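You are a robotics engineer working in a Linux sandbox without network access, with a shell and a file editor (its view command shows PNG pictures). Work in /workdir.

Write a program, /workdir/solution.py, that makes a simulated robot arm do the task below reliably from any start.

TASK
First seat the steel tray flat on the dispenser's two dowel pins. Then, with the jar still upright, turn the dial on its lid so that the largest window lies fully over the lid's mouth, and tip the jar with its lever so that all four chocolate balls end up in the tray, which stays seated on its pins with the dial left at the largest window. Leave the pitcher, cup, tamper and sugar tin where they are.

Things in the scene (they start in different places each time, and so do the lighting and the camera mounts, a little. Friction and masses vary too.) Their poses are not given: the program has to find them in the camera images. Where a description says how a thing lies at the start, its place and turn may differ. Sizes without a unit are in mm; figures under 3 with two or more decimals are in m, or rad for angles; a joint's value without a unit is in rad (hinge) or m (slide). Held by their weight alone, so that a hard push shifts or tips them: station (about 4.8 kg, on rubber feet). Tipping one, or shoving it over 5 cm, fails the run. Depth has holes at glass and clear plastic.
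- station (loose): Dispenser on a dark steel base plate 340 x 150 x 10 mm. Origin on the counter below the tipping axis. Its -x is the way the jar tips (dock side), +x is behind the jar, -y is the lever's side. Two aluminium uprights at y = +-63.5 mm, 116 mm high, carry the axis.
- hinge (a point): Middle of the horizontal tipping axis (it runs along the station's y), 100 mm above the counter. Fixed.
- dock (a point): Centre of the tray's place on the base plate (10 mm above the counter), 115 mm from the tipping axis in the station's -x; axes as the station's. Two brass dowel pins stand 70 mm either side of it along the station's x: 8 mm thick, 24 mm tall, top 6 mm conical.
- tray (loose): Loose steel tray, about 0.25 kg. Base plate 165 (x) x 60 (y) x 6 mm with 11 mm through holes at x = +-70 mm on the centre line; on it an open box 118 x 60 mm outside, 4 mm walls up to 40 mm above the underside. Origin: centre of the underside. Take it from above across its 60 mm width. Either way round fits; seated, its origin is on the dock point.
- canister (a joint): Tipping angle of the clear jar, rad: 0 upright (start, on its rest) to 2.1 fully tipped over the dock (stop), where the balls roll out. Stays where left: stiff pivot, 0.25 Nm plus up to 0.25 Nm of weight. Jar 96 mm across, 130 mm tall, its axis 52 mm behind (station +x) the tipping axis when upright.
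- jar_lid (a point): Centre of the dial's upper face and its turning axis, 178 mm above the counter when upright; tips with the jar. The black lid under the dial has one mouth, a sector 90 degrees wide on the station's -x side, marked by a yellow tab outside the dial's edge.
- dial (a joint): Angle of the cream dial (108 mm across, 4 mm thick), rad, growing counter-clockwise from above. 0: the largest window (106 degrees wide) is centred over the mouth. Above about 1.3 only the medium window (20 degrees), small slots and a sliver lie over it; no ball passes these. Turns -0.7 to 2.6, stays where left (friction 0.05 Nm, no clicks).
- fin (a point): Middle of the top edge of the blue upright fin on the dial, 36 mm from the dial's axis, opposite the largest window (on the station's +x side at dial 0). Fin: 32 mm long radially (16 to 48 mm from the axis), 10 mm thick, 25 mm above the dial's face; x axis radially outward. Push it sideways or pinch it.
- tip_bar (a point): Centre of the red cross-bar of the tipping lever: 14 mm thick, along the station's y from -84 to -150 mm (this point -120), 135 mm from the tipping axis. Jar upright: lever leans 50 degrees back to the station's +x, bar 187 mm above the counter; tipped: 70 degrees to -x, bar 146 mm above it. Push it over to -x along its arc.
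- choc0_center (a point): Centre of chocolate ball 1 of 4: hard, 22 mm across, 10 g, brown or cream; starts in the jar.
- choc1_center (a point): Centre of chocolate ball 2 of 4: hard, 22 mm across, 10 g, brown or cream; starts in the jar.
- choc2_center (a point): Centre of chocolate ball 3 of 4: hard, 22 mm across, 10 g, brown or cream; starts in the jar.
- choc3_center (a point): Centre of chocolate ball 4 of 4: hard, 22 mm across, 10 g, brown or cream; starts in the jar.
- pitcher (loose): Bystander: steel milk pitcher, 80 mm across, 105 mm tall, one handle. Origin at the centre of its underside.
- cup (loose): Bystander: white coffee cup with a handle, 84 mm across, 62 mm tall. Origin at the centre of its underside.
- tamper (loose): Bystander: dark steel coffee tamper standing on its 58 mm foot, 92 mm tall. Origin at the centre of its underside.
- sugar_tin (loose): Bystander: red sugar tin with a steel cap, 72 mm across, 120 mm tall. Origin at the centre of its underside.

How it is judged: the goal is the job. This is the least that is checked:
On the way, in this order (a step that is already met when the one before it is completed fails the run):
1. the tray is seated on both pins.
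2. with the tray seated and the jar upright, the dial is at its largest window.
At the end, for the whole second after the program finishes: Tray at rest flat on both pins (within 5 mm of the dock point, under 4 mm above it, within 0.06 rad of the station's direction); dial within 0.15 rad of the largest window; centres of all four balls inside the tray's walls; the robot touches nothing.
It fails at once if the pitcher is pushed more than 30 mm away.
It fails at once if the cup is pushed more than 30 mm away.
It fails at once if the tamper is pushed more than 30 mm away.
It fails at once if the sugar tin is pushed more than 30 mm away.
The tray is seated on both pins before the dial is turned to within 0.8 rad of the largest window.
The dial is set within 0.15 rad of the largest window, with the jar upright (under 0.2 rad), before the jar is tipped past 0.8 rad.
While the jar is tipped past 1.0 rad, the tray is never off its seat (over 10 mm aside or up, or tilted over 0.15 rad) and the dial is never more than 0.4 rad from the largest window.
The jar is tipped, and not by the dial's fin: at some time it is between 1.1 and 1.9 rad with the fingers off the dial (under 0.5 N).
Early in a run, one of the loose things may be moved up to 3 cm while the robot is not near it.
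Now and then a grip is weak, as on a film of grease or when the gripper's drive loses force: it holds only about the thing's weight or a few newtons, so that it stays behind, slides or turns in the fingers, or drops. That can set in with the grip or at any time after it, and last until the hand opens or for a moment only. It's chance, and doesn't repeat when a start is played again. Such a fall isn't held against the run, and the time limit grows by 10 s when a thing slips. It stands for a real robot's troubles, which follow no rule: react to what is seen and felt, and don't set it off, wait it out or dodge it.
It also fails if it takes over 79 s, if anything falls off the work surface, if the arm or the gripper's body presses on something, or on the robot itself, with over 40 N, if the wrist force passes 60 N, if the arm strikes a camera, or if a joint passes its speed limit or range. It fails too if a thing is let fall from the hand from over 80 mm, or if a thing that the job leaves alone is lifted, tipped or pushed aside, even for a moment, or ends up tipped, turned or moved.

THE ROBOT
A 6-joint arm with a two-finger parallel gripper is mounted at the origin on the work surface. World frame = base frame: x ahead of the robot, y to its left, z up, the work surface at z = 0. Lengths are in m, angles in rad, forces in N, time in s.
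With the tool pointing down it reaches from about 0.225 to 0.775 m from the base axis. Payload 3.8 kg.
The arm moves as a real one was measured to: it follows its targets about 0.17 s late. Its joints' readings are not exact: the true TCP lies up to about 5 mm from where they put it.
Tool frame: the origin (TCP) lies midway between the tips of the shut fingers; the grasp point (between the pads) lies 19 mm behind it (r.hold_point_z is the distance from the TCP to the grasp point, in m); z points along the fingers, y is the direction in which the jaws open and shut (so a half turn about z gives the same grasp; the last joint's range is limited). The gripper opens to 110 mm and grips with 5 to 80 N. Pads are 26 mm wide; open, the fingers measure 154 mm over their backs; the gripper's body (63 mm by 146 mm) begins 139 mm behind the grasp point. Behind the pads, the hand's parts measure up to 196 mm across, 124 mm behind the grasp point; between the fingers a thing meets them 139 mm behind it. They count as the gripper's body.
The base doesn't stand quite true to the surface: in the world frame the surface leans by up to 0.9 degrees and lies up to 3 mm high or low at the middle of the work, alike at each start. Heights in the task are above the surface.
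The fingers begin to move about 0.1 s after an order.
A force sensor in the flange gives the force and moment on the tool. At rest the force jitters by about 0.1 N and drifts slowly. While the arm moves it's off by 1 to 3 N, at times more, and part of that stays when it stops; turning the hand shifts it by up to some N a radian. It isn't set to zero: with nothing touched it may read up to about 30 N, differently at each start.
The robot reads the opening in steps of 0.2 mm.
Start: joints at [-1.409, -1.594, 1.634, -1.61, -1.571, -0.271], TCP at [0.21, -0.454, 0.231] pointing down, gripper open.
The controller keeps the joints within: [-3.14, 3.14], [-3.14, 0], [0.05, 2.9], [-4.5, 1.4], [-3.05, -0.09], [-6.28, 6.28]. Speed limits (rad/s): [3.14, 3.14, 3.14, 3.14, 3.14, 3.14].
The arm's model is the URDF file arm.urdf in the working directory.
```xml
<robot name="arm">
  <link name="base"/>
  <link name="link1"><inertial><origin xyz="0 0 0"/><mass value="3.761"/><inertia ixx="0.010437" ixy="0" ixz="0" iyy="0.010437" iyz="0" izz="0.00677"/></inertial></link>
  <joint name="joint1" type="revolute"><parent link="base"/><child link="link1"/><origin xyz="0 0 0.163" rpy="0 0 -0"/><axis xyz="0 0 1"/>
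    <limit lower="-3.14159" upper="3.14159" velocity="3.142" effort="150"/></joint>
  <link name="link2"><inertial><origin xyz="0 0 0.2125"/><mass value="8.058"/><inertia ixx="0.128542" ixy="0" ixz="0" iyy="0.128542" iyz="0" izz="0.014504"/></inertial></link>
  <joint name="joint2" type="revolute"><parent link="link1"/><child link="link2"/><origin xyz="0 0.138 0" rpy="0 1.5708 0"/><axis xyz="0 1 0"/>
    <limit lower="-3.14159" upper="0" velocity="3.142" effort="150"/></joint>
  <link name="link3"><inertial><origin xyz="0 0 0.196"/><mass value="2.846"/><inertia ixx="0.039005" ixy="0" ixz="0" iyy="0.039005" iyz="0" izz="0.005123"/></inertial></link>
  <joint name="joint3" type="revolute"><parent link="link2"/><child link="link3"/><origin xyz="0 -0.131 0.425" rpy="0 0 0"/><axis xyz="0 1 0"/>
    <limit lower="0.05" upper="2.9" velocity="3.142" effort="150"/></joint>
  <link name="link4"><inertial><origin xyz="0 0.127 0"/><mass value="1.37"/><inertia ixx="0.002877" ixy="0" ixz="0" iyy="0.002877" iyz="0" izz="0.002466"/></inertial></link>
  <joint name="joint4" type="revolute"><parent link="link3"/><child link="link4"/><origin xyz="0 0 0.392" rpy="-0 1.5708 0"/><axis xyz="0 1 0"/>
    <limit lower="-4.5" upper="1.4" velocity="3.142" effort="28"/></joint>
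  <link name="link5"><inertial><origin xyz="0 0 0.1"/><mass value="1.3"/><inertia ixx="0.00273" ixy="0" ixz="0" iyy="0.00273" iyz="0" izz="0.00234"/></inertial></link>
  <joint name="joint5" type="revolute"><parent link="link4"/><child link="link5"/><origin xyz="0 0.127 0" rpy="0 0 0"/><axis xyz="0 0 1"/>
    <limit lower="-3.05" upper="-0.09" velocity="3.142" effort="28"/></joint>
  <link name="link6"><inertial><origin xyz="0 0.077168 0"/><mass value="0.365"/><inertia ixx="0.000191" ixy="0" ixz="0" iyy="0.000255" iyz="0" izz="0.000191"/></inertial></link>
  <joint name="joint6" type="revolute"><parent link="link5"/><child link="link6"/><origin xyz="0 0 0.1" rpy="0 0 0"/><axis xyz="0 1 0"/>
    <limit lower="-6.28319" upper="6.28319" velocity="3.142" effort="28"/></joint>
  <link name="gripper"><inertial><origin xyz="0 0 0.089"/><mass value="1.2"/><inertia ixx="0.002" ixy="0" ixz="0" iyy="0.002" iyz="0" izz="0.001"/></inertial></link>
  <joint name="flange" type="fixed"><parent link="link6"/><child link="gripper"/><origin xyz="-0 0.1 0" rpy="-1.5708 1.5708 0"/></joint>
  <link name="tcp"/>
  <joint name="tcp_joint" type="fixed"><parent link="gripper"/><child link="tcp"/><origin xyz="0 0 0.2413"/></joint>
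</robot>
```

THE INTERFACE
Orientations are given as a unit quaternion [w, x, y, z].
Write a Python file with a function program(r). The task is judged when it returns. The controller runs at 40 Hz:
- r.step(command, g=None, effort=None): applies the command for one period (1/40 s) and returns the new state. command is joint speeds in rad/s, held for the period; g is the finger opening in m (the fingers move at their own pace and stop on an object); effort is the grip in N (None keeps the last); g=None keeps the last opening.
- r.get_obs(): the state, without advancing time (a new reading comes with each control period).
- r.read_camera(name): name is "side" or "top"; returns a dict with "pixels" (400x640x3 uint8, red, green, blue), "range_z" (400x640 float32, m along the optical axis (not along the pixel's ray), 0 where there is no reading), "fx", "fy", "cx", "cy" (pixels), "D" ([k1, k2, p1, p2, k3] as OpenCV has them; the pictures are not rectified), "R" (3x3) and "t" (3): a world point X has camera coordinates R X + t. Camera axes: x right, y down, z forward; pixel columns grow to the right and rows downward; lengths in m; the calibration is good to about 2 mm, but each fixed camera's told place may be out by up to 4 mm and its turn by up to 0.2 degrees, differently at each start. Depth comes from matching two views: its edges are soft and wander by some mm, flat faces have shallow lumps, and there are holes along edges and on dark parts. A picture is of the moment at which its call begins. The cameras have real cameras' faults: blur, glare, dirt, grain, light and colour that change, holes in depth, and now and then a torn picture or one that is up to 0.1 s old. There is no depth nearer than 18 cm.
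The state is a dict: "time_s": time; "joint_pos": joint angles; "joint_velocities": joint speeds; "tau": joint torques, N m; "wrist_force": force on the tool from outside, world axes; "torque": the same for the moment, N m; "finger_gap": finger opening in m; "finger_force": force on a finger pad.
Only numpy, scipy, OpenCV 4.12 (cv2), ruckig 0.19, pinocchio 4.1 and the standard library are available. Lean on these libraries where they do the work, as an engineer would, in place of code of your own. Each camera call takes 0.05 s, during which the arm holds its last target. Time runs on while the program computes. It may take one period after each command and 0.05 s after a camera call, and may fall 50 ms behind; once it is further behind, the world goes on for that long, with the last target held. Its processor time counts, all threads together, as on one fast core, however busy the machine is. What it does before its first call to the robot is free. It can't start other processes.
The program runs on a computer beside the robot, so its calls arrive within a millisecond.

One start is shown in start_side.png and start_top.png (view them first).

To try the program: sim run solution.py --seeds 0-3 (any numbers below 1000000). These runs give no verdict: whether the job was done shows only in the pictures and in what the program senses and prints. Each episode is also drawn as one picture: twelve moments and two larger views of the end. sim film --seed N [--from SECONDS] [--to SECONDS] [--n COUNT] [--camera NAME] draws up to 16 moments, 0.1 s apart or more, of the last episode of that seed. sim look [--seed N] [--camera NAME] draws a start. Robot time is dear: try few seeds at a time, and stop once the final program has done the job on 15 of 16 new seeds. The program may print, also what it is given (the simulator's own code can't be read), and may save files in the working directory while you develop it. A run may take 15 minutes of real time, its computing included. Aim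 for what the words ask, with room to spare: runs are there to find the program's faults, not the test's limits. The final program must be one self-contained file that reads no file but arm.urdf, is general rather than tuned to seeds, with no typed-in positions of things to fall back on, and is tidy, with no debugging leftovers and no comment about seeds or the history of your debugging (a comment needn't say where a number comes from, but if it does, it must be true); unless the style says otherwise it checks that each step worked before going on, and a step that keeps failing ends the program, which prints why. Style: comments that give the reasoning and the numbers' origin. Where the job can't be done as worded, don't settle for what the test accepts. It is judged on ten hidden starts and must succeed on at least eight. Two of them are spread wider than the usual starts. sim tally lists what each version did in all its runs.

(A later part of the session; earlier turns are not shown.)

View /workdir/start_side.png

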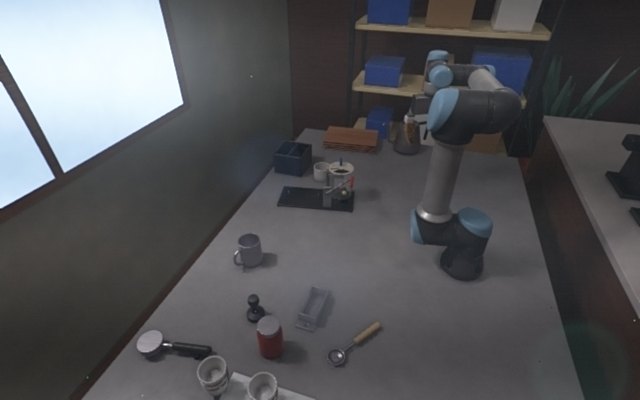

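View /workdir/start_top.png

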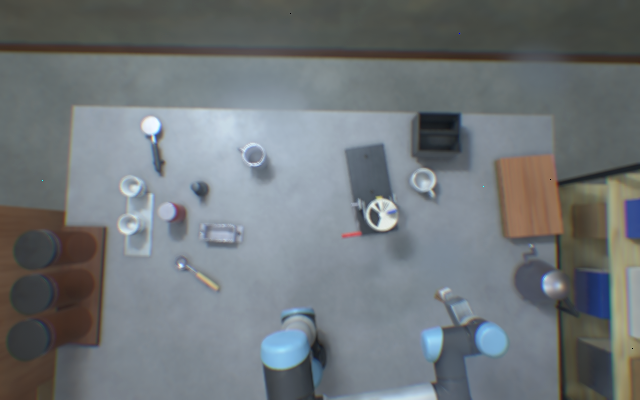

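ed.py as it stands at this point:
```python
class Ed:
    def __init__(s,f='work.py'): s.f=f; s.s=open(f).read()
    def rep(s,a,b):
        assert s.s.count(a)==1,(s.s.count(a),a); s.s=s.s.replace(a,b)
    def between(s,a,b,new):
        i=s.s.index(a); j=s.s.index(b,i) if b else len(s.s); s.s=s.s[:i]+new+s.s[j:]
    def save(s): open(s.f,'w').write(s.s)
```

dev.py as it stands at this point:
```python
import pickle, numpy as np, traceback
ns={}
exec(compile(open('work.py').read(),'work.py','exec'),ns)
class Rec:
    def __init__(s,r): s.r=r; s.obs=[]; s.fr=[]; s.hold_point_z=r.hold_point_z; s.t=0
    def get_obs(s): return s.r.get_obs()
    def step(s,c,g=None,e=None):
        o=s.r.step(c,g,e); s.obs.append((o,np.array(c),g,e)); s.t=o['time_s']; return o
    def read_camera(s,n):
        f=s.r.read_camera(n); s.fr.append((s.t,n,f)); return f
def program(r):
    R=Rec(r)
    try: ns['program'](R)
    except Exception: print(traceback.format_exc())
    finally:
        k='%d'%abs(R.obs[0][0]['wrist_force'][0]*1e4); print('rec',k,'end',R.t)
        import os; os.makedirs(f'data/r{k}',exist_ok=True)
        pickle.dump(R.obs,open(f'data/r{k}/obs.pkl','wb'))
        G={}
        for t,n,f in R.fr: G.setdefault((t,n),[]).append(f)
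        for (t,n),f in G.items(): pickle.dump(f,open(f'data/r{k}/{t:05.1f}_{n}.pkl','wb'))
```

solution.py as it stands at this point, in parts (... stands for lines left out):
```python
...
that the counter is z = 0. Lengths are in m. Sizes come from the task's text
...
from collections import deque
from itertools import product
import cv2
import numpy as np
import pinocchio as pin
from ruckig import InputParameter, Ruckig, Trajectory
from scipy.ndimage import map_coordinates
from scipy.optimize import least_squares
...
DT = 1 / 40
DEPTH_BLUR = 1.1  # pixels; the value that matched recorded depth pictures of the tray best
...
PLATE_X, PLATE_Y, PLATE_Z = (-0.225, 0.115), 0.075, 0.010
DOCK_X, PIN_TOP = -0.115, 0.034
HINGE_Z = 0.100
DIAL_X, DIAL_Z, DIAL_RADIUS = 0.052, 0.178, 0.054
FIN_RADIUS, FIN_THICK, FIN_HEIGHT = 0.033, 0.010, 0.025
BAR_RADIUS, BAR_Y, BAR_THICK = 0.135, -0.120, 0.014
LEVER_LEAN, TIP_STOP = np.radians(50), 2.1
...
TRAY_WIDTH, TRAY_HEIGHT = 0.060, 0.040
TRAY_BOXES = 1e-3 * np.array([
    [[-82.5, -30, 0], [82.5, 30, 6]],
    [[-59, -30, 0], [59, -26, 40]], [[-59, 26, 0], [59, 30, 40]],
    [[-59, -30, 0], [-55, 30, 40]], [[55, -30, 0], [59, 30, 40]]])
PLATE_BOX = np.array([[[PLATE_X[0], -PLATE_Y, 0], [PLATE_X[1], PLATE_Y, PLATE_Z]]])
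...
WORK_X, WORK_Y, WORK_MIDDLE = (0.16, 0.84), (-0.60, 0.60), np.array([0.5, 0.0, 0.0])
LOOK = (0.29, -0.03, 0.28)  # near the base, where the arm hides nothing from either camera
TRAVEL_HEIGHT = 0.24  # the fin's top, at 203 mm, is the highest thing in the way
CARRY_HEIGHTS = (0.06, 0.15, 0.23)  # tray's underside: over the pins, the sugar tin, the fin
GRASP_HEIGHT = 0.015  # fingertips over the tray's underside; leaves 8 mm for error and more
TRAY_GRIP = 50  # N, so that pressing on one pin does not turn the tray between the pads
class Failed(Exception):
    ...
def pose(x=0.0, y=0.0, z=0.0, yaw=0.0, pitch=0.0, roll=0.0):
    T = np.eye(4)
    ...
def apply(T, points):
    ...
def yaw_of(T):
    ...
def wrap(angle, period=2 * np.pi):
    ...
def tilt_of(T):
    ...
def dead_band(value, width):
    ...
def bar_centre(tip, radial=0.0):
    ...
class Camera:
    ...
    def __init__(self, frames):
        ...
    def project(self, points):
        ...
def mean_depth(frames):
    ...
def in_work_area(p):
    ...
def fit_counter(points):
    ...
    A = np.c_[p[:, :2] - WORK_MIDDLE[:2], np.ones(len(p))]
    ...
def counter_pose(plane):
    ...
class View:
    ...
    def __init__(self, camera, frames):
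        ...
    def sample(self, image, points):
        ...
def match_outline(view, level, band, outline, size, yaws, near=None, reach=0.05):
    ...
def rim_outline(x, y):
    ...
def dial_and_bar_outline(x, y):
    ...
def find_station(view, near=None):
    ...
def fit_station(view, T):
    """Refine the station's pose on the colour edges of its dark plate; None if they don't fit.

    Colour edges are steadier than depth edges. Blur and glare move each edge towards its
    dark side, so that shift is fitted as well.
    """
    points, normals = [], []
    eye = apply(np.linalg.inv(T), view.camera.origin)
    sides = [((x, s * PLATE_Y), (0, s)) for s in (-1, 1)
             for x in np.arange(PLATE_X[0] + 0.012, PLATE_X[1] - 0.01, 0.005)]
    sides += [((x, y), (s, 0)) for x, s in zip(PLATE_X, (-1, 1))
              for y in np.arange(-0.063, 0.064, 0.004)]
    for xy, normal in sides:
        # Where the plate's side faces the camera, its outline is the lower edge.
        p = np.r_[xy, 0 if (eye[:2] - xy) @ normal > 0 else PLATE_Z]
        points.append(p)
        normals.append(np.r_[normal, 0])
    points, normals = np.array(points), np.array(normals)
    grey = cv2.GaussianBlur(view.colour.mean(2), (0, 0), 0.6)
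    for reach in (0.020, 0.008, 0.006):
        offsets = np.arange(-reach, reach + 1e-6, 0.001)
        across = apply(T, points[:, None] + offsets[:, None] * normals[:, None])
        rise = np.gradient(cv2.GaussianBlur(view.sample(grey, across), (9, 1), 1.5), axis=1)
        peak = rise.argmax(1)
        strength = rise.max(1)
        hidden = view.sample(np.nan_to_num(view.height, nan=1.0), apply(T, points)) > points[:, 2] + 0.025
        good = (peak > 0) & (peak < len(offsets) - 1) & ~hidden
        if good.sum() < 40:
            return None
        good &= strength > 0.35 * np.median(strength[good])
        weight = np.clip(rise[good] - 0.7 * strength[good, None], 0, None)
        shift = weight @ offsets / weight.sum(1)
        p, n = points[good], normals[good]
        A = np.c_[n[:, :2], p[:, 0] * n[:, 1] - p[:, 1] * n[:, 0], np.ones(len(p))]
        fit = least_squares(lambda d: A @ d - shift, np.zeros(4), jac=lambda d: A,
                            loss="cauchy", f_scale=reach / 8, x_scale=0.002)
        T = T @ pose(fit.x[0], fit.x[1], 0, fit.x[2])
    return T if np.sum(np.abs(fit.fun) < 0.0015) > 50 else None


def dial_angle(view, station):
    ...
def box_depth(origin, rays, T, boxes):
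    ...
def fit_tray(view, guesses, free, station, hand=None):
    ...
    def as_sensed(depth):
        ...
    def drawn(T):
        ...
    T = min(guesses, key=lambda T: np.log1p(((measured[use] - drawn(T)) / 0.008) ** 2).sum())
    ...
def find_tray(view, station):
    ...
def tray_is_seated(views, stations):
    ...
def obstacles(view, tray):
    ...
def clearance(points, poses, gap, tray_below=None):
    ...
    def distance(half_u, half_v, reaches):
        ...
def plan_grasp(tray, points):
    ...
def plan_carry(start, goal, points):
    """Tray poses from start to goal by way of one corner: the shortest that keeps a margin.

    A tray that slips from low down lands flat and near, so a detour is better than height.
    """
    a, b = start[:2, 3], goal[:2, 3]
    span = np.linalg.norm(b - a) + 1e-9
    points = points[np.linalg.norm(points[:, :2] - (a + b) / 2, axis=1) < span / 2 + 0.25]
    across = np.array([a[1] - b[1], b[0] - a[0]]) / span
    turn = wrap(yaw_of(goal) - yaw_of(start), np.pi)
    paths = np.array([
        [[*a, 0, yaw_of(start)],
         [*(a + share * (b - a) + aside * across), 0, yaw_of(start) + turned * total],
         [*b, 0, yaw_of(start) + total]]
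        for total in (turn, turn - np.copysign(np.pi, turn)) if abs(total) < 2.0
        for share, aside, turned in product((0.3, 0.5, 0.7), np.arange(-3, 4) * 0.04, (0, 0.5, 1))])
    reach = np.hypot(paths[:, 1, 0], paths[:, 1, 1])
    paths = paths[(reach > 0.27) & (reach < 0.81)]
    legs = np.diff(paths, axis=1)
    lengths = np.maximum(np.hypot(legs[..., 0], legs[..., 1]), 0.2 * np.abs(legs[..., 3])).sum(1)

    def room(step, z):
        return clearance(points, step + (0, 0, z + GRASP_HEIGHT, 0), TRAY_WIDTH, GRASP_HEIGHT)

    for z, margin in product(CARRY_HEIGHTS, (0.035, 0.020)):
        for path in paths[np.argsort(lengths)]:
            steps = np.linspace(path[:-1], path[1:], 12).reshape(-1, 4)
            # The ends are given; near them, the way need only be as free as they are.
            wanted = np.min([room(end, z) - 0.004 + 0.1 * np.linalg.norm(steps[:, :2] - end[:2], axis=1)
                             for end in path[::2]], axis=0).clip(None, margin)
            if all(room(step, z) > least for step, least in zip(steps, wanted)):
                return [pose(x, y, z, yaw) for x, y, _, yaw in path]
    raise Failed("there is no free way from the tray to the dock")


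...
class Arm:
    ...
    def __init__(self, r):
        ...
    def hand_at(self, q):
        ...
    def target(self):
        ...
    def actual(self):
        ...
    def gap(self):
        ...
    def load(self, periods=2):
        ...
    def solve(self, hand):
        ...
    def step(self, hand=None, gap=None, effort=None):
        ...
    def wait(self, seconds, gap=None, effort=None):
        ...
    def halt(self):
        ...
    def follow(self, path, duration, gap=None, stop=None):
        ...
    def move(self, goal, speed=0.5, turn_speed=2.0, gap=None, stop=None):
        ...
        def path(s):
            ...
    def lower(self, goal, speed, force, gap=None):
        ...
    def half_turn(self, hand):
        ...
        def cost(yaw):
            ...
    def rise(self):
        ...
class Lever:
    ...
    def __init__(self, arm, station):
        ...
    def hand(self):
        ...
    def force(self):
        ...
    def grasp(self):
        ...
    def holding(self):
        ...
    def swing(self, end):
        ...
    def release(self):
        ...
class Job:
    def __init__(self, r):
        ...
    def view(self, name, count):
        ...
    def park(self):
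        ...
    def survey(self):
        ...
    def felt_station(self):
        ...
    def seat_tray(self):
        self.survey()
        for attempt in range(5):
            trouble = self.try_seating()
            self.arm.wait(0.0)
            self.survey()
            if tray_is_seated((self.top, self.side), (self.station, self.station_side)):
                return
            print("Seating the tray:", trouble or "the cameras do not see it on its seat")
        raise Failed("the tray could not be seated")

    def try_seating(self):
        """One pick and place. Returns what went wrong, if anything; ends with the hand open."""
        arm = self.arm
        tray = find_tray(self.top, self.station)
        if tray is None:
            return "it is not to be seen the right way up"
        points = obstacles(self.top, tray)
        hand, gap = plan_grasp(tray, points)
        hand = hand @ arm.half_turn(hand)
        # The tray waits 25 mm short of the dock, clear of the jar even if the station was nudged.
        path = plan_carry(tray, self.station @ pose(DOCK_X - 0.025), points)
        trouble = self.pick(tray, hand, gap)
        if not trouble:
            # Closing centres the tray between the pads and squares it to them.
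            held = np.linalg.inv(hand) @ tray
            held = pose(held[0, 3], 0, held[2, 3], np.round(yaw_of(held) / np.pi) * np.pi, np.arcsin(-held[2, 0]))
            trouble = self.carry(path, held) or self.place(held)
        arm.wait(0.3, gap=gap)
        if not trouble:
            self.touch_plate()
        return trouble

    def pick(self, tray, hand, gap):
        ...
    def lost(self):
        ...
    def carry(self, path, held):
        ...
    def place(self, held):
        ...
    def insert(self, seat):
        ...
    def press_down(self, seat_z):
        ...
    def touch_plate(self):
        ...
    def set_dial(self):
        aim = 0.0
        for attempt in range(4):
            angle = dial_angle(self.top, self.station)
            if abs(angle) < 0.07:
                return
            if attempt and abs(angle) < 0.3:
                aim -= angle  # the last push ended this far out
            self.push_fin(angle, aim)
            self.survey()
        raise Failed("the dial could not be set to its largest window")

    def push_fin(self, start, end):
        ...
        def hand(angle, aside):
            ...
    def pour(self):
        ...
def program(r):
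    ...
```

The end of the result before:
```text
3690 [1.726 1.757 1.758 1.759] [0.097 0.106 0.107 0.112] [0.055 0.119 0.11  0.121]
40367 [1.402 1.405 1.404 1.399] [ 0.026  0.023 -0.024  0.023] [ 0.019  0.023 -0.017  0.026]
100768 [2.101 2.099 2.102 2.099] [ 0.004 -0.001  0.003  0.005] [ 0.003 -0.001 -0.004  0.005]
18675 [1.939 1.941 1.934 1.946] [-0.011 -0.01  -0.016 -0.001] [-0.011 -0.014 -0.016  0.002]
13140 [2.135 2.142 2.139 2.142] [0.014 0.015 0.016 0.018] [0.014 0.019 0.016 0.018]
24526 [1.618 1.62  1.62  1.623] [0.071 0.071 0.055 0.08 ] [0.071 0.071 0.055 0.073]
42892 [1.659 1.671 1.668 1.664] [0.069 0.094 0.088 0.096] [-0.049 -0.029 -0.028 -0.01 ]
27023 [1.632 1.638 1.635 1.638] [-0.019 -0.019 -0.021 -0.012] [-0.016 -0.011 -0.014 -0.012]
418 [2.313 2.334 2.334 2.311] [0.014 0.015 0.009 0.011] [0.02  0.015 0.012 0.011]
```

```bash
cd /workdir; python3 - <<'E'
from ed import Ed
e=Ed()
e.rep("""        end = 0.0
        for attempt""","""        end = -0.025  # the pad gives a little: trial pushes ended about this far short
        for attempt""")
e.rep("np.nan_to_num(view.height, nan=1.0)","np.nan_to_num(view.height)")
e.rep("(reach < 0.81)","(reach < TRAVEL_REACH + 0.01)")
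e.rep("""        if not arm.lower(hand, 0.035, 6):
            return "a finger met something on the way down"
""","""        if not arm.lower(hand, 0.035, 6):
            # Met low down it is only the ground, such as the plate's edge beside a fallen tray.
            if arm.actual[2, 3] > hand[2, 3] + 0.008:
                return "a finger met something on the way down"
            arm.move(arm.target @ pose(z=0.002), 0.05)
""")
e.rep("""            held = np.linalg.inv(hand) @ tray
""","""            hand = arm.target
            held = np.linalg.inv(hand) @ tray
""")
e.save()
E
cat -n work.py | sed -n 1,480p
```

```bash
cd /workdir; sim run dev.py --seeds 11-14 | grep -v -e '^    seat ' -e 'new pixels 0' -e 'tray fits'
```

```text
     1	"""Seat the tray on the dispenser, open the dial and tip the balls into the tray.
     2	
     3	After each of the three steps the arm parks and the cameras check the result. The jar is
     4	stood up again at the end, because tipped it hides the tray and the balls cannot be counted.
     5	
     6	Poses are 4x4 matrices in the counter frame: the robot's base frame, levelled so that the
     7	counter is z = 0. Lengths are in m. Sizes come from the task's text unless a comment says
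     8	otherwise; limits and gains without a stated origin are choices, checked in trial runs.
     9	"""
    10	from collections import deque
    11	from itertools import product
    12	
    13	import cv2
    14	import numpy as np
    15	import pinocchio as pin
    16	from ruckig import InputParameter, Ruckig, Trajectory
    17	from scipy.ndimage import map_coordinates
    18	from scipy.optimize import least_squares
    19	
    20	cv2.setNumThreads(1)  # every thread's time is charged, so more of them gain nothing
    21	
    22	DT = 1 / 40
    23	TIME_LIMIT = 79.0
    24	DEPTH_BLUR = 1.1  # pixels; the value that matched recorded depth pictures of the tray best
    25	
    26	# Station, in its own frame. The text gives the plate's length but not where it
    27	# ends; the ends were measured in top pictures against the pins and the bar.
    28	PLATE_X, PLATE_Y, PLATE_Z = (-0.225, 0.115), 0.075, 0.010
    29	DOCK_X, PIN_TOP = -0.115, 0.034
    30	HINGE_Z = 0.100
    31	DIAL_X, DIAL_Z, DIAL_RADIUS = 0.052, 0.178, 0.054
    32	WINDOW_HALF = np.radians(53)
    33	FIN_MIDDLE, FIN_THICK, FIN_HEIGHT = 0.032, 0.010, 0.025  # the fin runs from 16 to 48 mm
    34	BAR_RADIUS, BAR_Y, BAR_THICK = 0.135, -0.120, 0.014
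    35	LEVER_LEAN, TIP_STOP = np.radians(50), 2.1
    36	
    37	# Tray, as boxes (low corner, high corner): the base plate and the four walls.
    38	TRAY_WIDTH, TRAY_HEIGHT = 0.060, 0.040
    39	TRAY_BOXES = 1e-3 * np.array([
    40	    [[-82.5, -30, 0], [82.5, 30, 6]],
    41	    [[-59, -30, 0], [59, -26, 40]], [[-59, 26, 0], [59, 30, 40]],
    42	    [[-59, -30, 0], [-55, 30, 40]], [[55, -30, 0], [59, 30, 40]]])
    43	PLATE_BOX = np.array([[[PLATE_X[0], -PLATE_Y, 0], [PLATE_X[1], PLATE_Y, PLATE_Z]]])
    44	BALLS, BALL_RADIUS = 4, 0.011
    45	
    46	# Things are looked for in the part of the counter that the arm can reach.
    47	WORK_X, WORK_Y, WORK_MIDDLE = (0.16, 0.84), (-0.60, 0.60), np.array([0.5, 0.0, 0.0])
    48	
    49	LOOK = (0.29, -0.03, 0.28)  # near the base, where the arm hides nothing from either camera
    50	TRAVEL_HEIGHT = 0.26  # over all things: bar and fin pass 243 mm when the jar is half tipped
    51	TRAVEL_REACH = 0.78  # by the URDF, the upright hand reaches 0.80 m at that height
    52	CARRY_HEIGHTS = (0.06, 0.15, 0.23)  # tray's underside: over the pins, the sugar tin, the fin
    53	GRASP_HEIGHT = 0.018  # fingertips over the tray's underside; seen heights are out by up to 8 mm
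    54	TRAY_GRIP = 50  # N, so that pressing on one pin does not turn the tray between the pads
    55	SLIPPED = "it slipped out of the fingers"
    56	
    57	
    58	dbg = print
    59	
    60	
    61	class Failed(Exception):
    62	    """A step that cannot be completed; the message says why."""
    63	
    64	
    65	def pose(x=0.0, y=0.0, z=0.0, yaw=0.0, pitch=0.0, roll=0.0):
    66	    T = np.eye(4)
    67	    T[:3, :3] = pin.rpy.rpyToMatrix(roll, pitch, yaw)
    68	    T[:3, 3] = x, y, z
    69	    return T
    70	
    71	
    72	def apply(T, points):
    73	    return np.asarray(points) @ T[:3, :3].T + T[:3, 3]
    74	
    75	
    76	def yaw_of(T):
    77	    return np.arctan2(T[1, 0], T[0, 0])
    78	
    79	
    80	def wrap(angle, period=2 * np.pi):
    81	    return (angle + period / 2) % period - period / 2
    82	
    83	
    84	def tilt_of(T):
    85	    return np.arccos(min(1.0, T[2, 2]))
    86	
    87	
    88	def dead_band(value, width):
    89	    return value - np.clip(value, -width, width)
    90	
    91	
    92	def bar_centre(tip, radial=0.0):
    93	    """The red bar in the station's frame when the jar is tipped by `tip`."""
    94	    lean, radius = LEVER_LEAN - tip, BAR_RADIUS + radial
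    95	    return np.array([radius * np.sin(lean), BAR_Y, HINGE_Z + radius * np.cos(lean)])
    96	
    97	
    98	# --------------------------------------------------------------------------- seeing
    99	
   100	class Camera:
   101	    """A fixed camera whose told pose is corrected so that it sees the counter at z = 0."""
   102	
   103	    def __init__(self, frames):
   104	        f = frames[0]
   105	        self.K = np.array([[f["fx"], 0, f["cx"]], [0, f["fy"], f["cy"]], [0, 0, 1.0]])
   106	        self.D = np.array(f["D"], float)
   107	        rows, cols = np.indices(f["range_z"].shape, dtype=np.float32)
   108	        flat = cv2.undistortPoints(np.dstack([cols, rows]).reshape(-1, 1, 2), self.K, self.D)
   109	        rays = np.dstack([flat.reshape(*rows.shape, 2), np.ones_like(rows)])
   110	        told = np.eye(4)
   111	        told[:3, :3], told[:3, 3] = f["R"], f["t"]
   112	        told = np.linalg.inv(told)
   113	        points = apply(told, (rays * mean_depth(frames)[..., None])[::3, ::3].reshape(-1, 3))
   114	        self.plane = fit_counter(points)
   115	        self.T = np.linalg.inv(counter_pose(self.plane)) @ told
   116	        self.origin = self.T[:3, 3]
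   117	        self.rays = (rays @ self.T[:3, :3].T).astype(np.float32)
   118	
   119	    def project(self, points):
   120	        """Pixel (column, row) of each point. Only k1 and k2 of these lenses are not zero."""
   121	        p = apply(np.linalg.inv(self.T), points)
   122	        xy = p[..., :2] / p[..., 2:]
   123	        r2 = np.sum(xy ** 2, -1, keepdims=True)
   124	        return xy * (1 + r2 * (self.D[0] + r2 * self.D[1])) * np.diag(self.K)[:2] + self.K[:2, 2]
   125	
   126	
   127	def mean_depth(frames):
   128	    """Mean of the valid readings per pixel; NaN where there are none."""
   129	    depth = np.array([f["range_z"] for f in frames])
   130	    count = np.count_nonzero(depth, axis=0).astype(np.float32)
   131	    return depth.sum(0) / np.where(count > 0, count, np.float32("nan"))
   132	
   133	
   134	def in_work_area(p):
   135	    return ((p[..., 0] > WORK_X[0]) & (p[..., 0] < WORK_X[1])
   136	            & (p[..., 1] > WORK_Y[0]) & (p[..., 1] < WORK_Y[1]))
   137	
   138	
   139	def fit_counter(points):
   140	    """(slope x, slope y, height at the middle of the work) of the counter."""
   141	    p = points[in_work_area(points) & (np.abs(points[:, 2]) < 0.03)]
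   142	    A = np.c_[p[:, :2] - WORK_MIDDLE[:2], np.ones(len(p))]
   143	    keep = np.ones(len(p), bool)
   144	    for _ in range(5):
   145	        plane = np.linalg.lstsq(A[keep], p[keep, 2], rcond=None)[0]
   146	        error = np.abs(p[:, 2] - A @ plane)
   147	        keep = error < 3.5 * np.median(error)
   148	    return plane
   149	
   150	
   151	def counter_pose(plane):
   152	    """The counter frame in the base frame."""
   153	    return (pose(*WORK_MIDDLE[:2], plane[2], pitch=-plane[0], roll=plane[1])
   154	            @ pose(*-WORK_MIDDLE))
   155	
   156	
   157	class View:
   158	    """Several frames of a still scene, averaged: most of the noise is new in each frame."""
   159	
   160	    def __init__(self, camera, frames):
   161	        self.camera = camera
   162	        self.colour = np.mean([f["pixels"] for f in frames], axis=0, dtype=np.float32)
   163	        self.depth = mean_depth(frames)
   164	        self.height = camera.origin[2] + camera.rays[..., 2] * self.depth
   165	
   166	    def sample(self, image, points):
   167	        uv = self.camera.project(points)
   168	        return map_coordinates(image, [uv[..., 1], uv[..., 0]], order=1, mode="nearest")
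   169	
   170	
   171	def match_outline(view, level, band, outline, size, yaws, near=None, reach=0.05):
   172	    """Coarse (score, pose) of the shape that best fits what is seen at a given height.
   173	
   174	    The view is laid onto the plane z = level and marked where the measured height is in
   175	    `band`. outline(x, y) gives 1 where the shape must be marked, -1 where it must not.
   176	    The score is the marked share of the first less that of the second.
   177	    """
   178	    cell = 0.004
   179	    (x0, x1), (y0, y1) = WORK_X, WORK_Y
   180	    if near is not None:
   181	        (x0, x1), (y0, y1) = ((c - size - reach, c + size + reach) for c in near[:2, 3])
   182	    gx, gy = np.meshgrid(np.arange(x0, x1, cell), np.arange(y0, y1, cell), indexing="ij")
   183	    marked = ((view.height > band[0]) & (view.height < band[1])).astype(np.float32)
   184	    marked = view.sample(marked, np.dstack([gx, gy, np.full_like(gx, level)]))
   185	    n = int(size / cell)
   186	    u, v = np.mgrid[-n:n + 1, -n:n + 1] * cell
   187	    best = (-np.inf, None)
   188	    for yaw in yaws:
   189	        c, s = np.cos(yaw), np.sin(yaw)
   190	        w = outline(c * u + s * v, c * v - s * u)
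   191	        w = np.where(w > 0, w / w[w > 0].sum(), w / -w[w < 0].sum()).astype(np.float32)
   192	        score = cv2.filter2D(marked, -1, w, borderType=cv2.BORDER_CONSTANT)
   193	        at = np.unravel_index(score.argmax(), score.shape)
   194	        if score[at] > best[0]:
   195	            best = (score[at], pose(gx[at], gy[at], 0, yaw))
   196	    return best
   197	
   198	
   199	def rim_outline(x, y):
   200	    out = np.maximum(np.abs(x) - 0.057, np.abs(y) - 0.028)  # distance from the walls' middle
   201	    return 1.0 * (np.abs(out) < 0.004) - (out < -0.014) - ((out > 0.013) & (out < 0.022))
   202	
   203	
   204	def dial_and_bar_outline(x, y):
   205	    """Centred on the dial. The bar counts fivefold, as it alone gives the yaw."""
   206	    r = np.hypot(x, y)
   207	    bar = (np.abs(x + DIAL_X - bar_centre(0)[0]) < 0.008) & (np.abs(y - BAR_Y) < 0.030)
   208	    return 1.0 * (r < DIAL_RADIUS) + 5.0 * bar - ((r > 0.064) & (r < 0.080))
   209	
   210	
   211	def find_station(view, near=None):
   212	    """The station's pose with the jar upright, or None if it is not seen clearly."""
   213	    if near is None:
   214	        yaws, dial = np.radians(np.arange(-180, 180, 5)), None
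   215	    else:
   216	        yaws, dial = yaw_of(near) + np.radians(np.arange(-12, 13, 3)), near @ pose(DIAL_X)
   217	    score, dial = match_outline(view, 0.182, (0.150, 0.215), dial_and_bar_outline, 0.17, yaws, dial)
   218	    return fit_station(view, dial @ pose(-DIAL_X)) if score > 0.5 else None
   219	
   220	
   221	def fit_station(view, T, with_dial=False):
   222	    """Refine the station's pose on the colour edges of its dark plate; None if they don't fit.
   223	
   224	    Colour edges are steadier than depth edges. Blur and glare move an edge towards its dark
   225	    side, so that shift is fitted as well. From above and with the jar upright, the cream
   226	    dial's rim can be added: unlike the plate, it has no shadow along it.
   227	    """
   228	    points, normals = [], []  # the normals point from dark to bright
   229	    eye = apply(np.linalg.inv(T), view.camera.origin)
   230	    sides = [((x, s * PLATE_Y), (0, s)) for s in (-1, 1)
   231	             for x in np.arange(PLATE_X[0] + 0.012, PLATE_X[1] - 0.01, 0.005)]
   232	    sides += [((x, y), (s, 0)) for x, s in zip(PLATE_X, (-1, 1))
   233	              for y in np.arange(-0.063, 0.064, 0.004)]
   234	    for xy, normal in sides:
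   235	        # Where the plate's side faces the camera, its outline is the lower edge.
   236	        points.append([*xy, 0 if (eye[:2] - xy) @ normal > 0 else PLATE_Z])
   237	        normals.append([*normal, 0])
   238	    if with_dial:
   239	        for angle in np.arange(0.3 - np.pi, np.pi - 0.3, 0.06):  # all but the yellow tab
   240	            out = np.array([np.cos(angle), np.sin(angle), 0])
   241	            points.append([DIAL_X, 0, DIAL_Z - 0.001] + DIAL_RADIUS * out)
   242	            normals.append(-out)
   243	    points, normals = np.array(points), np.array(normals)
   244	    grey = cv2.GaussianBlur(view.colour.mean(2), (0, 0), 0.6)
   245	    for reach in (0.020, 0.008, 0.006):
   246	        offsets = np.arange(-reach, reach + 1e-6, 0.001)
   247	        across = apply(T, points[:, None] + offsets[:, None] * normals[:, None])
   248	        rise = np.gradient(cv2.GaussianBlur(view.sample(grey, across), (9, 1), 1.5), axis=1)
   249	        peak = rise.argmax(1)
   250	        strength = rise.max(1)
   251	        hidden = view.sample(np.nan_to_num(view.height), apply(T, points)) > points[:, 2] + 0.025
   252	        good = (peak > 0) & (peak < len(offsets) - 1) & ~hidden
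   253	        if good.sum() < 40:
   254	            return None
   255	        good &= strength > 0.35 * np.median(strength[good])
   256	        weight = np.clip(rise[good] - 0.7 * strength[good, None], 0, None)
   257	        shift = weight @ offsets / weight.sum(1)
   258	        p, n = points[good], normals[good]
   259	        on_dial = p[:, 2] > PLATE_Z
   260	        A = np.c_[n[:, :2], p[:, 0] * n[:, 1] - p[:, 1] * n[:, 0], np.ones(len(p)), on_dial]
   261	        fit = least_squares(lambda d: A @ d - shift, np.zeros(5), jac=lambda d: A,
   262	                            loss="cauchy", f_scale=reach / 8, x_scale=0.002)
   263	        T = T @ pose(fit.x[0], fit.x[1], 0, fit.x[2])
   264	    return T if np.sum(np.abs(fit.fun) < 0.0015) > 50 else None
   265	
   266	
   267	def dial_angle(view, station):
   268	    """The dial's angle, from its blue fin and the two edges of the largest window opposite."""
   269	    def around(image, angles, radii, z):
   270	        out = np.c_[np.cos(angles), np.sin(angles), np.zeros_like(angles)][:, None]
   271	        return view.sample(image, apply(station, [DIAL_X, 0, z] + out * radii[:, None])).mean(1)
   272	
   273	    angles = np.arange(-1.0, 3.0, 0.01)
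   274	    blueness = around(view.colour @ np.float32([-0.5, -0.5, 1]), angles,
   275	                      np.arange(0.022, 0.046, 0.002), DIAL_Z + 0.7 * FIN_HEIGHT)
   276	    fin = angles[np.convolve(blueness - np.median(blueness), np.hanning(51), "same").argmax()]
   277	    offsets, edges = np.arange(-0.3, 0.3, 0.01), []
   278	    for side in (-1, 1):
   279	        grey = around(view.colour.mean(2), fin + np.pi + side * (WINDOW_HALF + offsets),
   280	                      np.arange(0.028, 0.039, 0.002), DIAL_Z)
   281	        rise = np.convolve(np.gradient(grey), np.hanning(15), "same")
   282	        edges.append(fin + side * offsets[rise.argmax()])
   283	    # A sideways error in the dial's centre turns the fin one way and the edges 0.6 times
   284	    # (the cosine of the window's half angle) as much the other way, so this mix cancels it.
   285	    return (np.mean(edges) + np.cos(WINDOW_HALF) * fin) / (1 + np.cos(WINDOW_HALF))
   286	
   287	
   288	def jar_angle(view, station):
   289	    """How far the jar is tipped: where along its arc the red bar is seen."""
   290	    tips = np.arange(-0.2, TIP_STOP + 0.3, 0.01)
   291	    along = np.outer(np.linspace(-0.02, 0.02, 9), (0, 1, 0))
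   292	    points = apply(station, [bar_centre(tip) + along for tip in tips])
   293	    redness = view.sample(view.colour @ np.float32([1, -0.5, -0.5]), points).mean(1)
   294	    redness -= np.median(redness)
   295	    return np.clip(tips[np.convolve(redness, np.hanning(21), "same").argmax()], 0, TIP_STOP)
   296	
   297	
   298	def box_depth(origin, rays, T, boxes):
   299	    """Depth along each ray to the nearest of the boxes placed at T (inf for a miss)."""
   300	    o = ((origin - T[:3, 3]) @ T[:3, :3])
   301	    inverse = 1 / (T[:3, :3].T.astype(np.float32) @ rays.reshape(-1, 3).T + np.float32(1e-9))
   302	    nearest = np.full(inverse.shape[1], np.inf, np.float32)
   303	    for low, high in (boxes - o).astype(np.float32):
   304	        a, b = low[:, None] * inverse, high[:, None] * inverse
   305	        enter, leave = np.minimum(a, b).max(0), np.maximum(a, b).min(0)
   306	        nearest = np.where((enter < leave) & (enter < nearest), enter, nearest)
   307	    return nearest.reshape(rays.shape[:2])
   308	
   309	
   310	def fit_tray(view, guesses, free, station, hand=None):
   311	    """Refine the tray's pose by drawing its depth picture and matching the measured one.
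   312	
   313	    The walls are one pixel thick, so what the camera reports is mostly its own blur; drawing
   314	    that blur too keeps the fit unbiased. `free` indexes (x, y, z, yaw, pitch, roll) in the
   315	    tray's frame. Returns the pose and the share of the tray's relief that it explains.
   316	    """
   317	    camera, fine = view.camera, 3
   318	    box = [[x, y, z] for x in (-0.092, 0.092) for y in (-0.040, 0.040) for z in (0, TRAY_HEIGHT)]
   319	    corners = camera.project(np.vstack([apply(T, box) for T in guesses]))
   320	    c0, r0 = np.maximum(corners.min(0).astype(int) - 2, 0)
   321	    c1, r1 = corners.max(0).astype(int) + 3
   322	    window = np.s_[r0:r1, c0:c1]
   323	    measured = view.depth[window]
   324	    use = np.zeros(measured.shape, np.uint8)
   325	    cv2.fillConvexPoly(use, cv2.convexHull((corners - (c0, r0)).astype(np.int32)), 1)
   326	    if hand is not None:
   327	        for s in (-1, 1):
   328	            finger = camera.project(apply(hand, [[x, s * y, z] for x in (-0.022, 0.022) for y, z in (
   329	                (0.022, -0.008), (0.042, -0.008), (0.022, 0.14), (0.08, 0.14))]))
   330	            cv2.fillConvexPoly(use, cv2.convexHull((finger - (c0, r0)).astype(np.int32)), 0)
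   331	    use = (use > 0) & np.isfinite(measured)
   332	    rays = cv2.resize(camera.rays[window], None, fx=fine, fy=fine, interpolation=cv2.INTER_LINEAR)
   333	    ground = np.minimum(-camera.origin[2] / rays[..., 2],
   334	                        box_depth(camera.origin, rays, station, PLATE_BOX)).astype(np.float32)
   335	
   336	    def as_sensed(depth):
   337	        depth = cv2.GaussianBlur(depth, (0, 0), DEPTH_BLUR * fine)
   338	        return depth[fine // 2::fine, fine // 2::fine][use]
   339	
   340	    def drawn(T):
   341	        return as_sensed(np.minimum(ground, box_depth(camera.origin, rays, T, TRAY_BOXES)))
   342	
   343	    if use.sum() < 100:
   344	        return guesses[0], 0.0
   345	    T = min(guesses, key=lambda T: np.log1p(((measured[use] - drawn(T)) / 0.008) ** 2).sum())
   346	    steps = (np.eye(6) * [0.0015, 0.0015, 0.0015, 0.03, 0.03, 0.05])[list(free)]
   347	    for _ in range(8):
   348	        model = drawn(T)
   349	        error = measured[use] - model
   350	        weight = 1 / np.hypot(1, error / 0.008)
   351	        J = np.array([(drawn(T @ pose(*s)) - drawn(T @ pose(*-s))) / 2 for s in steps]).T
   352	        move = np.linalg.lstsq(J * weight[:, None], error * weight, rcond=None)[0]
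   353	        T = T @ pose(*np.clip(move, -3, 3) @ steps)
   354	        if np.abs(move).max() < 0.15:
   355	            break
   356	    relief = as_sensed(ground) - model
   357	    return T, 1 - np.abs(error) @ relief / (relief @ relief + 1e-9)
   358	
   359	
   360	def find_tray(view, station):
   361	    """The pose of the tray wherever it lies, or None."""
   362	    yaws = np.radians(np.arange(0, 180, 6))
   363	    # Blurred, the thin 40 mm rim shows only 15 to 35 mm high.
   364	    found = [match_outline(view, 0.032, (0.013, 0.045), rim_outline, 0.095, yaws)[1]]
   365	    # After a fall it may lie higher and askew: on the plate, across its edge or on the pins.
   366	    for lift in (0.010, 0.022, 0.034):
   367	        band = (lift + 0.014, lift + 0.045)
   368	        score, T = match_outline(view, lift + 0.032, band, rim_outline, 0.095, yaws,
   369	                                 station @ pose(DOCK_X), 0.14)
   370	        if score > 0.3:
   371	            found.append(pose(z=lift) @ T)
   372	    fits = [fit_tray(view, [T @ pose(pitch=a) for a in (0, -0.15, 0.15)], range(6), station)
   373	            for T in found]
   374	    T, quality = max(fits, key=lambda fit: fit[1])
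   375	    dbg('tray fits', [round(float(f[1]), 2) for f in fits], np.round(T[:3, 3], 4), np.round(pin.rpy.matrixToRpy(T[:3,:3]),3))
   376	    if quality < 0.6:
   377	        return None
   378	    if T[2, 3] < 0.005 and tilt_of(T) < 0.1:  # on the counter, so its height and tilt are known
   379	        T = fit_tray(view, [pose(*T[:2, 3], 0, yaw_of(T))], (0, 1, 3), station)[0]
   380	    return T
   381	
   382	
   383	def tray_is_seated(views, stations):
   384	    """A tray that missed a pin rests on its top: 12 mm up and tilted 0.17 rad, or 24 mm up."""
   385	    errors = []
   386	    for view, station in zip(views, stations):
   387	        dock = station @ pose(DOCK_X, 0, PLATE_Z)
   388	        guesses = [dock @ pose(z=z, pitch=a)
   389	                   for z, a in ((0, 0), (0.024, 0), (0.012, 0.17), (0.012, -0.17))]
   390	        T, quality = fit_tray(view, guesses, (0, 1, 2, 4), station)
   391	        offset = np.linalg.inv(dock) @ T
   392	        dbg('seat', np.round([*offset[:3, 3], tilt_of(offset), quality], 4))
   393	        if quality > 0.5:
   394	            errors.append([*offset[:3, 3], tilt_of(offset)])
   395	    if not errors:
   396	        return False
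   397	    x, y, z, tilt = np.mean(errors, axis=0)
   398	    return np.hypot(x, y) < 0.008 and z < 0.006 and tilt < 0.08
   399	
   400	
   401	def count_balls(empty, now, station):
   402	    """How many balls best explain what has risen in the tray between two top views.
   403	
   404	    Touching balls blur into one lump, so sets of 0 to 4 are fitted, not peaks counted.
   405	    """
   406	    cell = 0.002
   407	    x, y = np.mgrid[-36:37, -22:23] * cell
   408	    rise = now.sample(np.nan_to_num(now.height - empty.height),
   409	                      apply(station, np.dstack([DOCK_X + x, y, np.full_like(x, 0.030)])))
   410	    # A ball's top over the tray's floor, blurred as the camera blurs it (a pixel is 3.8 mm).
   411	    r2 = BALL_RADIUS ** 2 - x ** 2 - y ** 2
   412	    bump = cv2.GaussianBlur((r2 > 0) * (BALL_RADIUS + np.sqrt(np.abs(r2))), (0, 0), DEPTH_BLUR * 0.0038 / cell)
   413	    spots = np.argwhere((np.abs(x) < 0.047) & (np.abs(y) < 0.019))  # inside the walls, with 3 mm to spare
   414	    gain = cv2.filter2D(rise.astype(float), -1, bump, borderType=cv2.BORDER_CONSTANT)[tuple(spots.T)]
   415	    own = cv2.filter2D(bump, -1, bump, borderType=cv2.BORDER_CONSTANT)
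   416	    apart = np.minimum(np.abs(spots[:, None] - spots), (36, 22))
   417	    shared = own[36 + apart[..., 0], 22 + apart[..., 1]]
   418	    # The squared error of a set, less a constant, is sum(shared) - 2 sum(gain). Minimise it by
   419	    # moving one ball at a time to its best spot, from several starts.
   420	    random, errors = np.random.default_rng(0), [0.0]
   421	    for count in range(1, BALLS + 1):
   422	        tries = []
   423	        for chosen in random.integers(len(spots), size=(20, count)):
   424	            for i in list(range(count)) * 5:
   425	                chosen[i] = np.argmax(gain - shared[np.delete(chosen, i)].sum(0))
   426	            tries.append(shared[np.ix_(chosen, chosen)].sum() - 2 * gain[chosen].sum())
   427	        errors.append(min(tries))
   428	    dbg('balls', np.round(-np.diff(errors) / own.max(), 2))
   429	    # In trial runs a real ball lowered the error by at least 0.5 of one ball's own, a false one never.
   430	    return int(np.argmin(errors + 0.15 * own.max() * np.arange(BALLS + 1)))
   431	
   432	
   433	def something_moved(before, now, hand):
   434	    """Whether anything tall now stands where the earlier top view saw none, the arm aside."""
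   435	    p = now.camera.origin + now.camera.rays * now.depth[..., None]
   436	    by_hand = np.hypot(p[..., 0] - hand[0, 3], p[..., 1] - hand[1, 3]) < 0.12
   437	    arm = now.height > np.where(by_hand, hand[2, 3] - 0.03, 0.215)
   438	    known = cv2.dilate(arm.astype(np.uint8), np.ones((11, 11), np.uint8))
   439	    known |= cv2.dilate((~(before.height < 0.02)).astype(np.uint8), np.ones((3, 3), np.uint8))
   440	    new = (now.height > 0.045) & (known == 0) & in_work_area(p) & (np.hypot(p[..., 0], p[..., 1]) > 0.3)
   441	    dbg('new pixels', new.sum())
   442	    return new.sum() > 12
   443	
   444	
   445	def obstacles(view, tray):
   446	    """Tops of all that stands on the counter but the tray, one point per 8 mm cell."""
   447	    arm = cv2.dilate((view.height > LOOK[2] - 0.02).astype(np.uint8), np.ones((9, 9), np.uint8))
   448	    keep = (view.height > 0.02) & (arm == 0)
   449	    p = view.camera.origin + view.camera.rays[keep] * view.depth[keep, None]
   450	    local = apply(np.linalg.inv(tray), p)
   451	    own = np.all(np.abs(local) < (0.092, 0.043, 0.055), axis=1)
   452	    p = p[in_work_area(p) & ~own & (np.hypot(p[:, 0], p[:, 1]) > 0.24)]  # not the robot's shoulder
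   453	    p = p[np.argsort(-p[:, 2])]
   454	    return p[np.unique(np.round(p[:, :2] / 0.008), axis=0, return_index=True)[1]]
   455	
   456	
   457	# --------------------------------------------------------------------------- planning
   458	
   459	def clearance(points, poses, gap, tray_below=None):
   460	    """Least level distance from obstacles to the upright hand at any of poses (x, y, z, yaw).
   461	
   462	    Each point stands for a column down to the counter. The hand only widens upwards, so it
   463	    comes nearest at the column's top. tray_below is how far a held tray reaches below the TCP.
   464	    """
   465	    x, y, z, yaw = np.atleast_2d(poses).T[..., None]
   466	    dx, dy, up = points[:, 0] - x, points[:, 1] - y, points[:, 2] - z + 0.008
   467	    u = np.abs(np.cos(yaw) * dx + np.sin(yaw) * dy)
   468	    v = np.abs(np.cos(yaw) * dy - np.sin(yaw) * dx)
   469	
   470	    def distance(half_u, half_v, reaches):
   471	        a, b = u - half_u, v - half_v
   472	        d = np.hypot(np.maximum(a, 0), np.maximum(b, 0)) + np.minimum(np.maximum(a, b), 0)
   473	        return d.min(where=reaches, initial=1.0)
   474	
   475	    # The fingers are wedges: pointed, 22 mm thick at most along the pads, 43 mm at the root.
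   476	    back = gap / 2 + np.interp(up, (0, 0.05, 0.125), (0.008, 0.022, 0.043))
   477	    body = up > 0.150
   478	    least = distance(np.where(up > 0.125, 0.032, 0.013), np.where(body, np.maximum(back, 0.073), back), up > 0)
   479	    if tray_below is not None:
   480	        least = min(least, distance(0.0825, 0.030, up > -tray_below - 0.012))
```

```text
seed 11: ran (45.22 s, 1.32 s of it while the program computed)
  peaks (forces smoothed over 0.04 s; joint_speed as a share of its limit): {'wrist_N': 14.63, 'joint_speed': 0.68}
  printed:
    t 1.7 station [ 0.4917 -0.0362] 2.881 side-top [ 0.008 -0.   ] dial -0.23 jar 0.00
    grasp room 0.015 0.09 [-0.     0.     0.018]
    t 4.6 hover 0.92 0.80 [ 0.0177 -0.0181] -0.026
    t 6.7 station [ 0.4916 -0.0362] 2.8807 side-top [ 0.0081 -0.0002] dial -0.22 jar 0.00
    The tray is not seated yet: something was moved
    grasp room 0.015 0.09 [-0.     0.     0.018]
    t 9.5 hover 0.90 0.89 [-0.0005  0.0002] -0.007
    t 12.8 grip 0.0580 49.8
    t 16.3 in hand 0.93 [ 0.0032  0.0015 -0.0002] 0.009 station moved [-0.0002  0.0002] -0.0002
    t 20.8 press 0.0000 0.0000 0.0009
    t 20.8 seated [ 0.0008 -0.001   0.0009] felt_y -0.0027
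    t 22.7 plate 0.0042
    t 24.6 station [ 0.4912 -0.0363] 2.8807 side-top [ 0.0085 -0.    ] dial -0.23 jar 0.00
    t 30.7 station [ 0.4919 -0.0365] 2.8819 side-top [0.0078 0.0001] dial -0.33 jar 0.00
    t 36.9 station [ 0.4919 -0.0365] 2.8817 side-top [0.0077 0.0001] dial -0.34 jar 0.00
    t 43.2 station [ 0.4918 -0.0364] 2.8813 side-top [0.0079 0.0002] dial -0.33 jar 0.00
    Stopped: the dial stays -0.33 rad from its largest window
    rec 65343 end 43.225
seed 12: ran (53.1 s, 1.2 s of it while the program computed)
  peaks (forces smoothed over 0.04 s; joint_speed as a share of its limit): {'wrist_N': 13.87, 'joint_speed': 0.8}
  printed:
    t 1.7 station [ 0.5954 -0.0968] 2.9672 side-top [-0.0009  0.0051] dial 2.05 jar 0.01
    grasp room 0.015 0.09 [-0.     0.     0.018]
    t 4.6 hover 0.85 0.90 [0.0163 0.0008] 0.026
    t 6.9 station [ 0.5954 -0.0968] 2.9675 side-top [-0.0009  0.0051] dial 2.05 jar 0.01
    The tray is not seated yet: something was moved
    grasp room 0.015 0.09 [-0.     0.     0.018]
    t 9.8 hover 0.89 0.83 [-0.0002 -0.0005] -0.002
    t 13.1 grip 0.0580 29.0
    t 14.1 grip 0.0572 50.0
    t 18.2 in hand 0.94 [ 0.0008 -0.0015 -0.0018] -0.006 station moved [0.     0.0001] -0.0019
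    t 22.8 press 0.0000 0.0000 -0.0000
    t 22.8 seated [-0.0002  0.0006 -0.    ] felt_y 0.0023
    t 24.7 plate 0.0032
    t 26.9 station [ 0.5954 -0.0969] 2.9655 side-top [-0.0008  0.0056] dial 2.05 jar 0.01
    t 34.7 station [ 0.5956 -0.0971] 2.9665 side-top [-0.001   0.0058] dial 0.01 jar 0.01
    t 44.0 tip 2.061 radial 0.0030 0.0114
    t 48.9 tip 0.043 radial 0.0067 0.0114
    t 51.0 station [ 0.5957 -0.097 ] 2.9653 side-top [-0.0008  0.0061] dial 0.02 jar 0.01
    balls [1.18 1.1  0.87 0.57]
    Done: the tray is seated, the dial is open and four balls are in the tray.
    rec 39242 end 51.0333
seed 13: ran (47.29 s, 1.19 s of it while the program computed)
  peaks (forces smoothed over 0.04 s; joint_speed as a share of its limit): {'wrist_N': 14.17, 'joint_speed': 0.78}
  printed:
    t 1.7 station [ 0.5352 -0.0967] 3.0034 side-top [-0.0069  0.0026] dial 1.66 jar 0.00
    t 2.9 station [ 0.5351 -0.0967] 3.0013 side-top [-0.0068  0.0026] dial 1.66 jar 0.00
    The tray is not seated yet: it is not to be seen the right way up
    grasp room 0.015 0.09 [0.    0.    0.018]
    t 5.6 hover 0.90 0.88 [ 0.0007 -0.001 ] -0.0
    t 8.9 grip 0.0578 50.0
    t 12.2 in hand 0.95 [-0.0023 -0.001  -0.0036] 0.018 station moved [ 0.0003 -0.0002] 0.0014
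    t 16.8 press 0.0000 0.0000 -0.0019
    t 16.8 seated [ 0.0002 -0.     -0.0019] felt_y -0.0011
    t 19.1 plate -0.0007
    t 21.2 station [ 0.5351 -0.0966] 3.002 side-top [-0.0069  0.0027] dial 1.65 jar 0.00
    t 28.6 station [ 0.5348 -0.0969] 3.0062 side-top [-0.0066  0.0031] dial -0.03 jar 0.00
    t 38.2 tip 2.063 radial 0.0030 0.011600000000000001
    t 43.0 tip 0.043 radial 0.0063 0.0118
    t 45.2 station [ 0.5349 -0.097 ] 3.0055 side-top [-0.0066  0.003 ] dial -0.03 jar 0.00
    balls [2.7  1.29 1.21 0.64]
    Done: the tray is seated, the dial is open and four balls are in the tray.
    rec 26339 end 45.1917
seed 14: ran (51.54 s, 1.74 s of it while the program computed)
  peaks (forces smoothed over 0.04 s; joint_speed as a share of its limit): {'wrist_N': 14.45, 'joint_speed': 0.82}
  printed:
    t 1.7 station [ 0.5537 -0.2663] -2.9427 side-top [ 0.0046 -0.0069] dial 1.84 jar 0.00
    grasp room 0.015 0.09 [0.    0.    0.018]
    t 4.9 hover 0.87 0.60 [-0.0097 -0.0077] -0.005
    t 6.9 station [ 0.5537 -0.2663] -2.9431 side-top [ 0.0046 -0.0069] dial 1.83 jar 0.00
    The tray is not seated yet: something was moved
    grasp room 0.015 0.09 [0.    0.    0.018]
    t 9.8 hover 0.88 0.86 [ 0.0007 -0.0001] -0.01
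    t 13.0 grip 0.0580 49.8
    t 16.7 in hand 0.95 [ 0.0004 -0.004  -0.002 ] 0.003 station moved [ 0.0001 -0.0003] 0.0025
    t 21.3 press 0.0000 0.0000 -0.0008
    t 21.3 seated [-0.0003 -0.0008 -0.0008] felt_y 0.003
    t 23.1 plate 0.0047
    t 25.3 station [ 0.5537 -0.2663] -2.9424 side-top [ 0.0047 -0.0074] dial 1.84 jar 0.00
    t 33.1 station [ 0.5539 -0.2666] -2.9397 side-top [ 0.0044 -0.0072] dial -0.02 jar 0.00
    t 42.6 tip 2.057 radial 0.0028 0.0118
    t 47.4 tip 0.042 radial 0.0068 0.0118
    t 49.4 station [ 0.5539 -0.2667] -2.9396 side-top [ 0.0045 -0.0073] dial -0.02 jar 0.00
    balls [1.49 1.22 0.99 0.77]
    Done: the tray is seated, the dial is open and four balls are in the tray.
    rec 56141 end 49.4417
seed 11 drawn, picture: /workdir/pics/film_26_11.png
seed 12 drawn, picture: /workdir/pics/film_26_12.png
seed 13 drawn, picture: /workdir/pics/film_26_13.png
seed 14 drawn, picture: /workdir/pics/film_26_14.png
4 run
```

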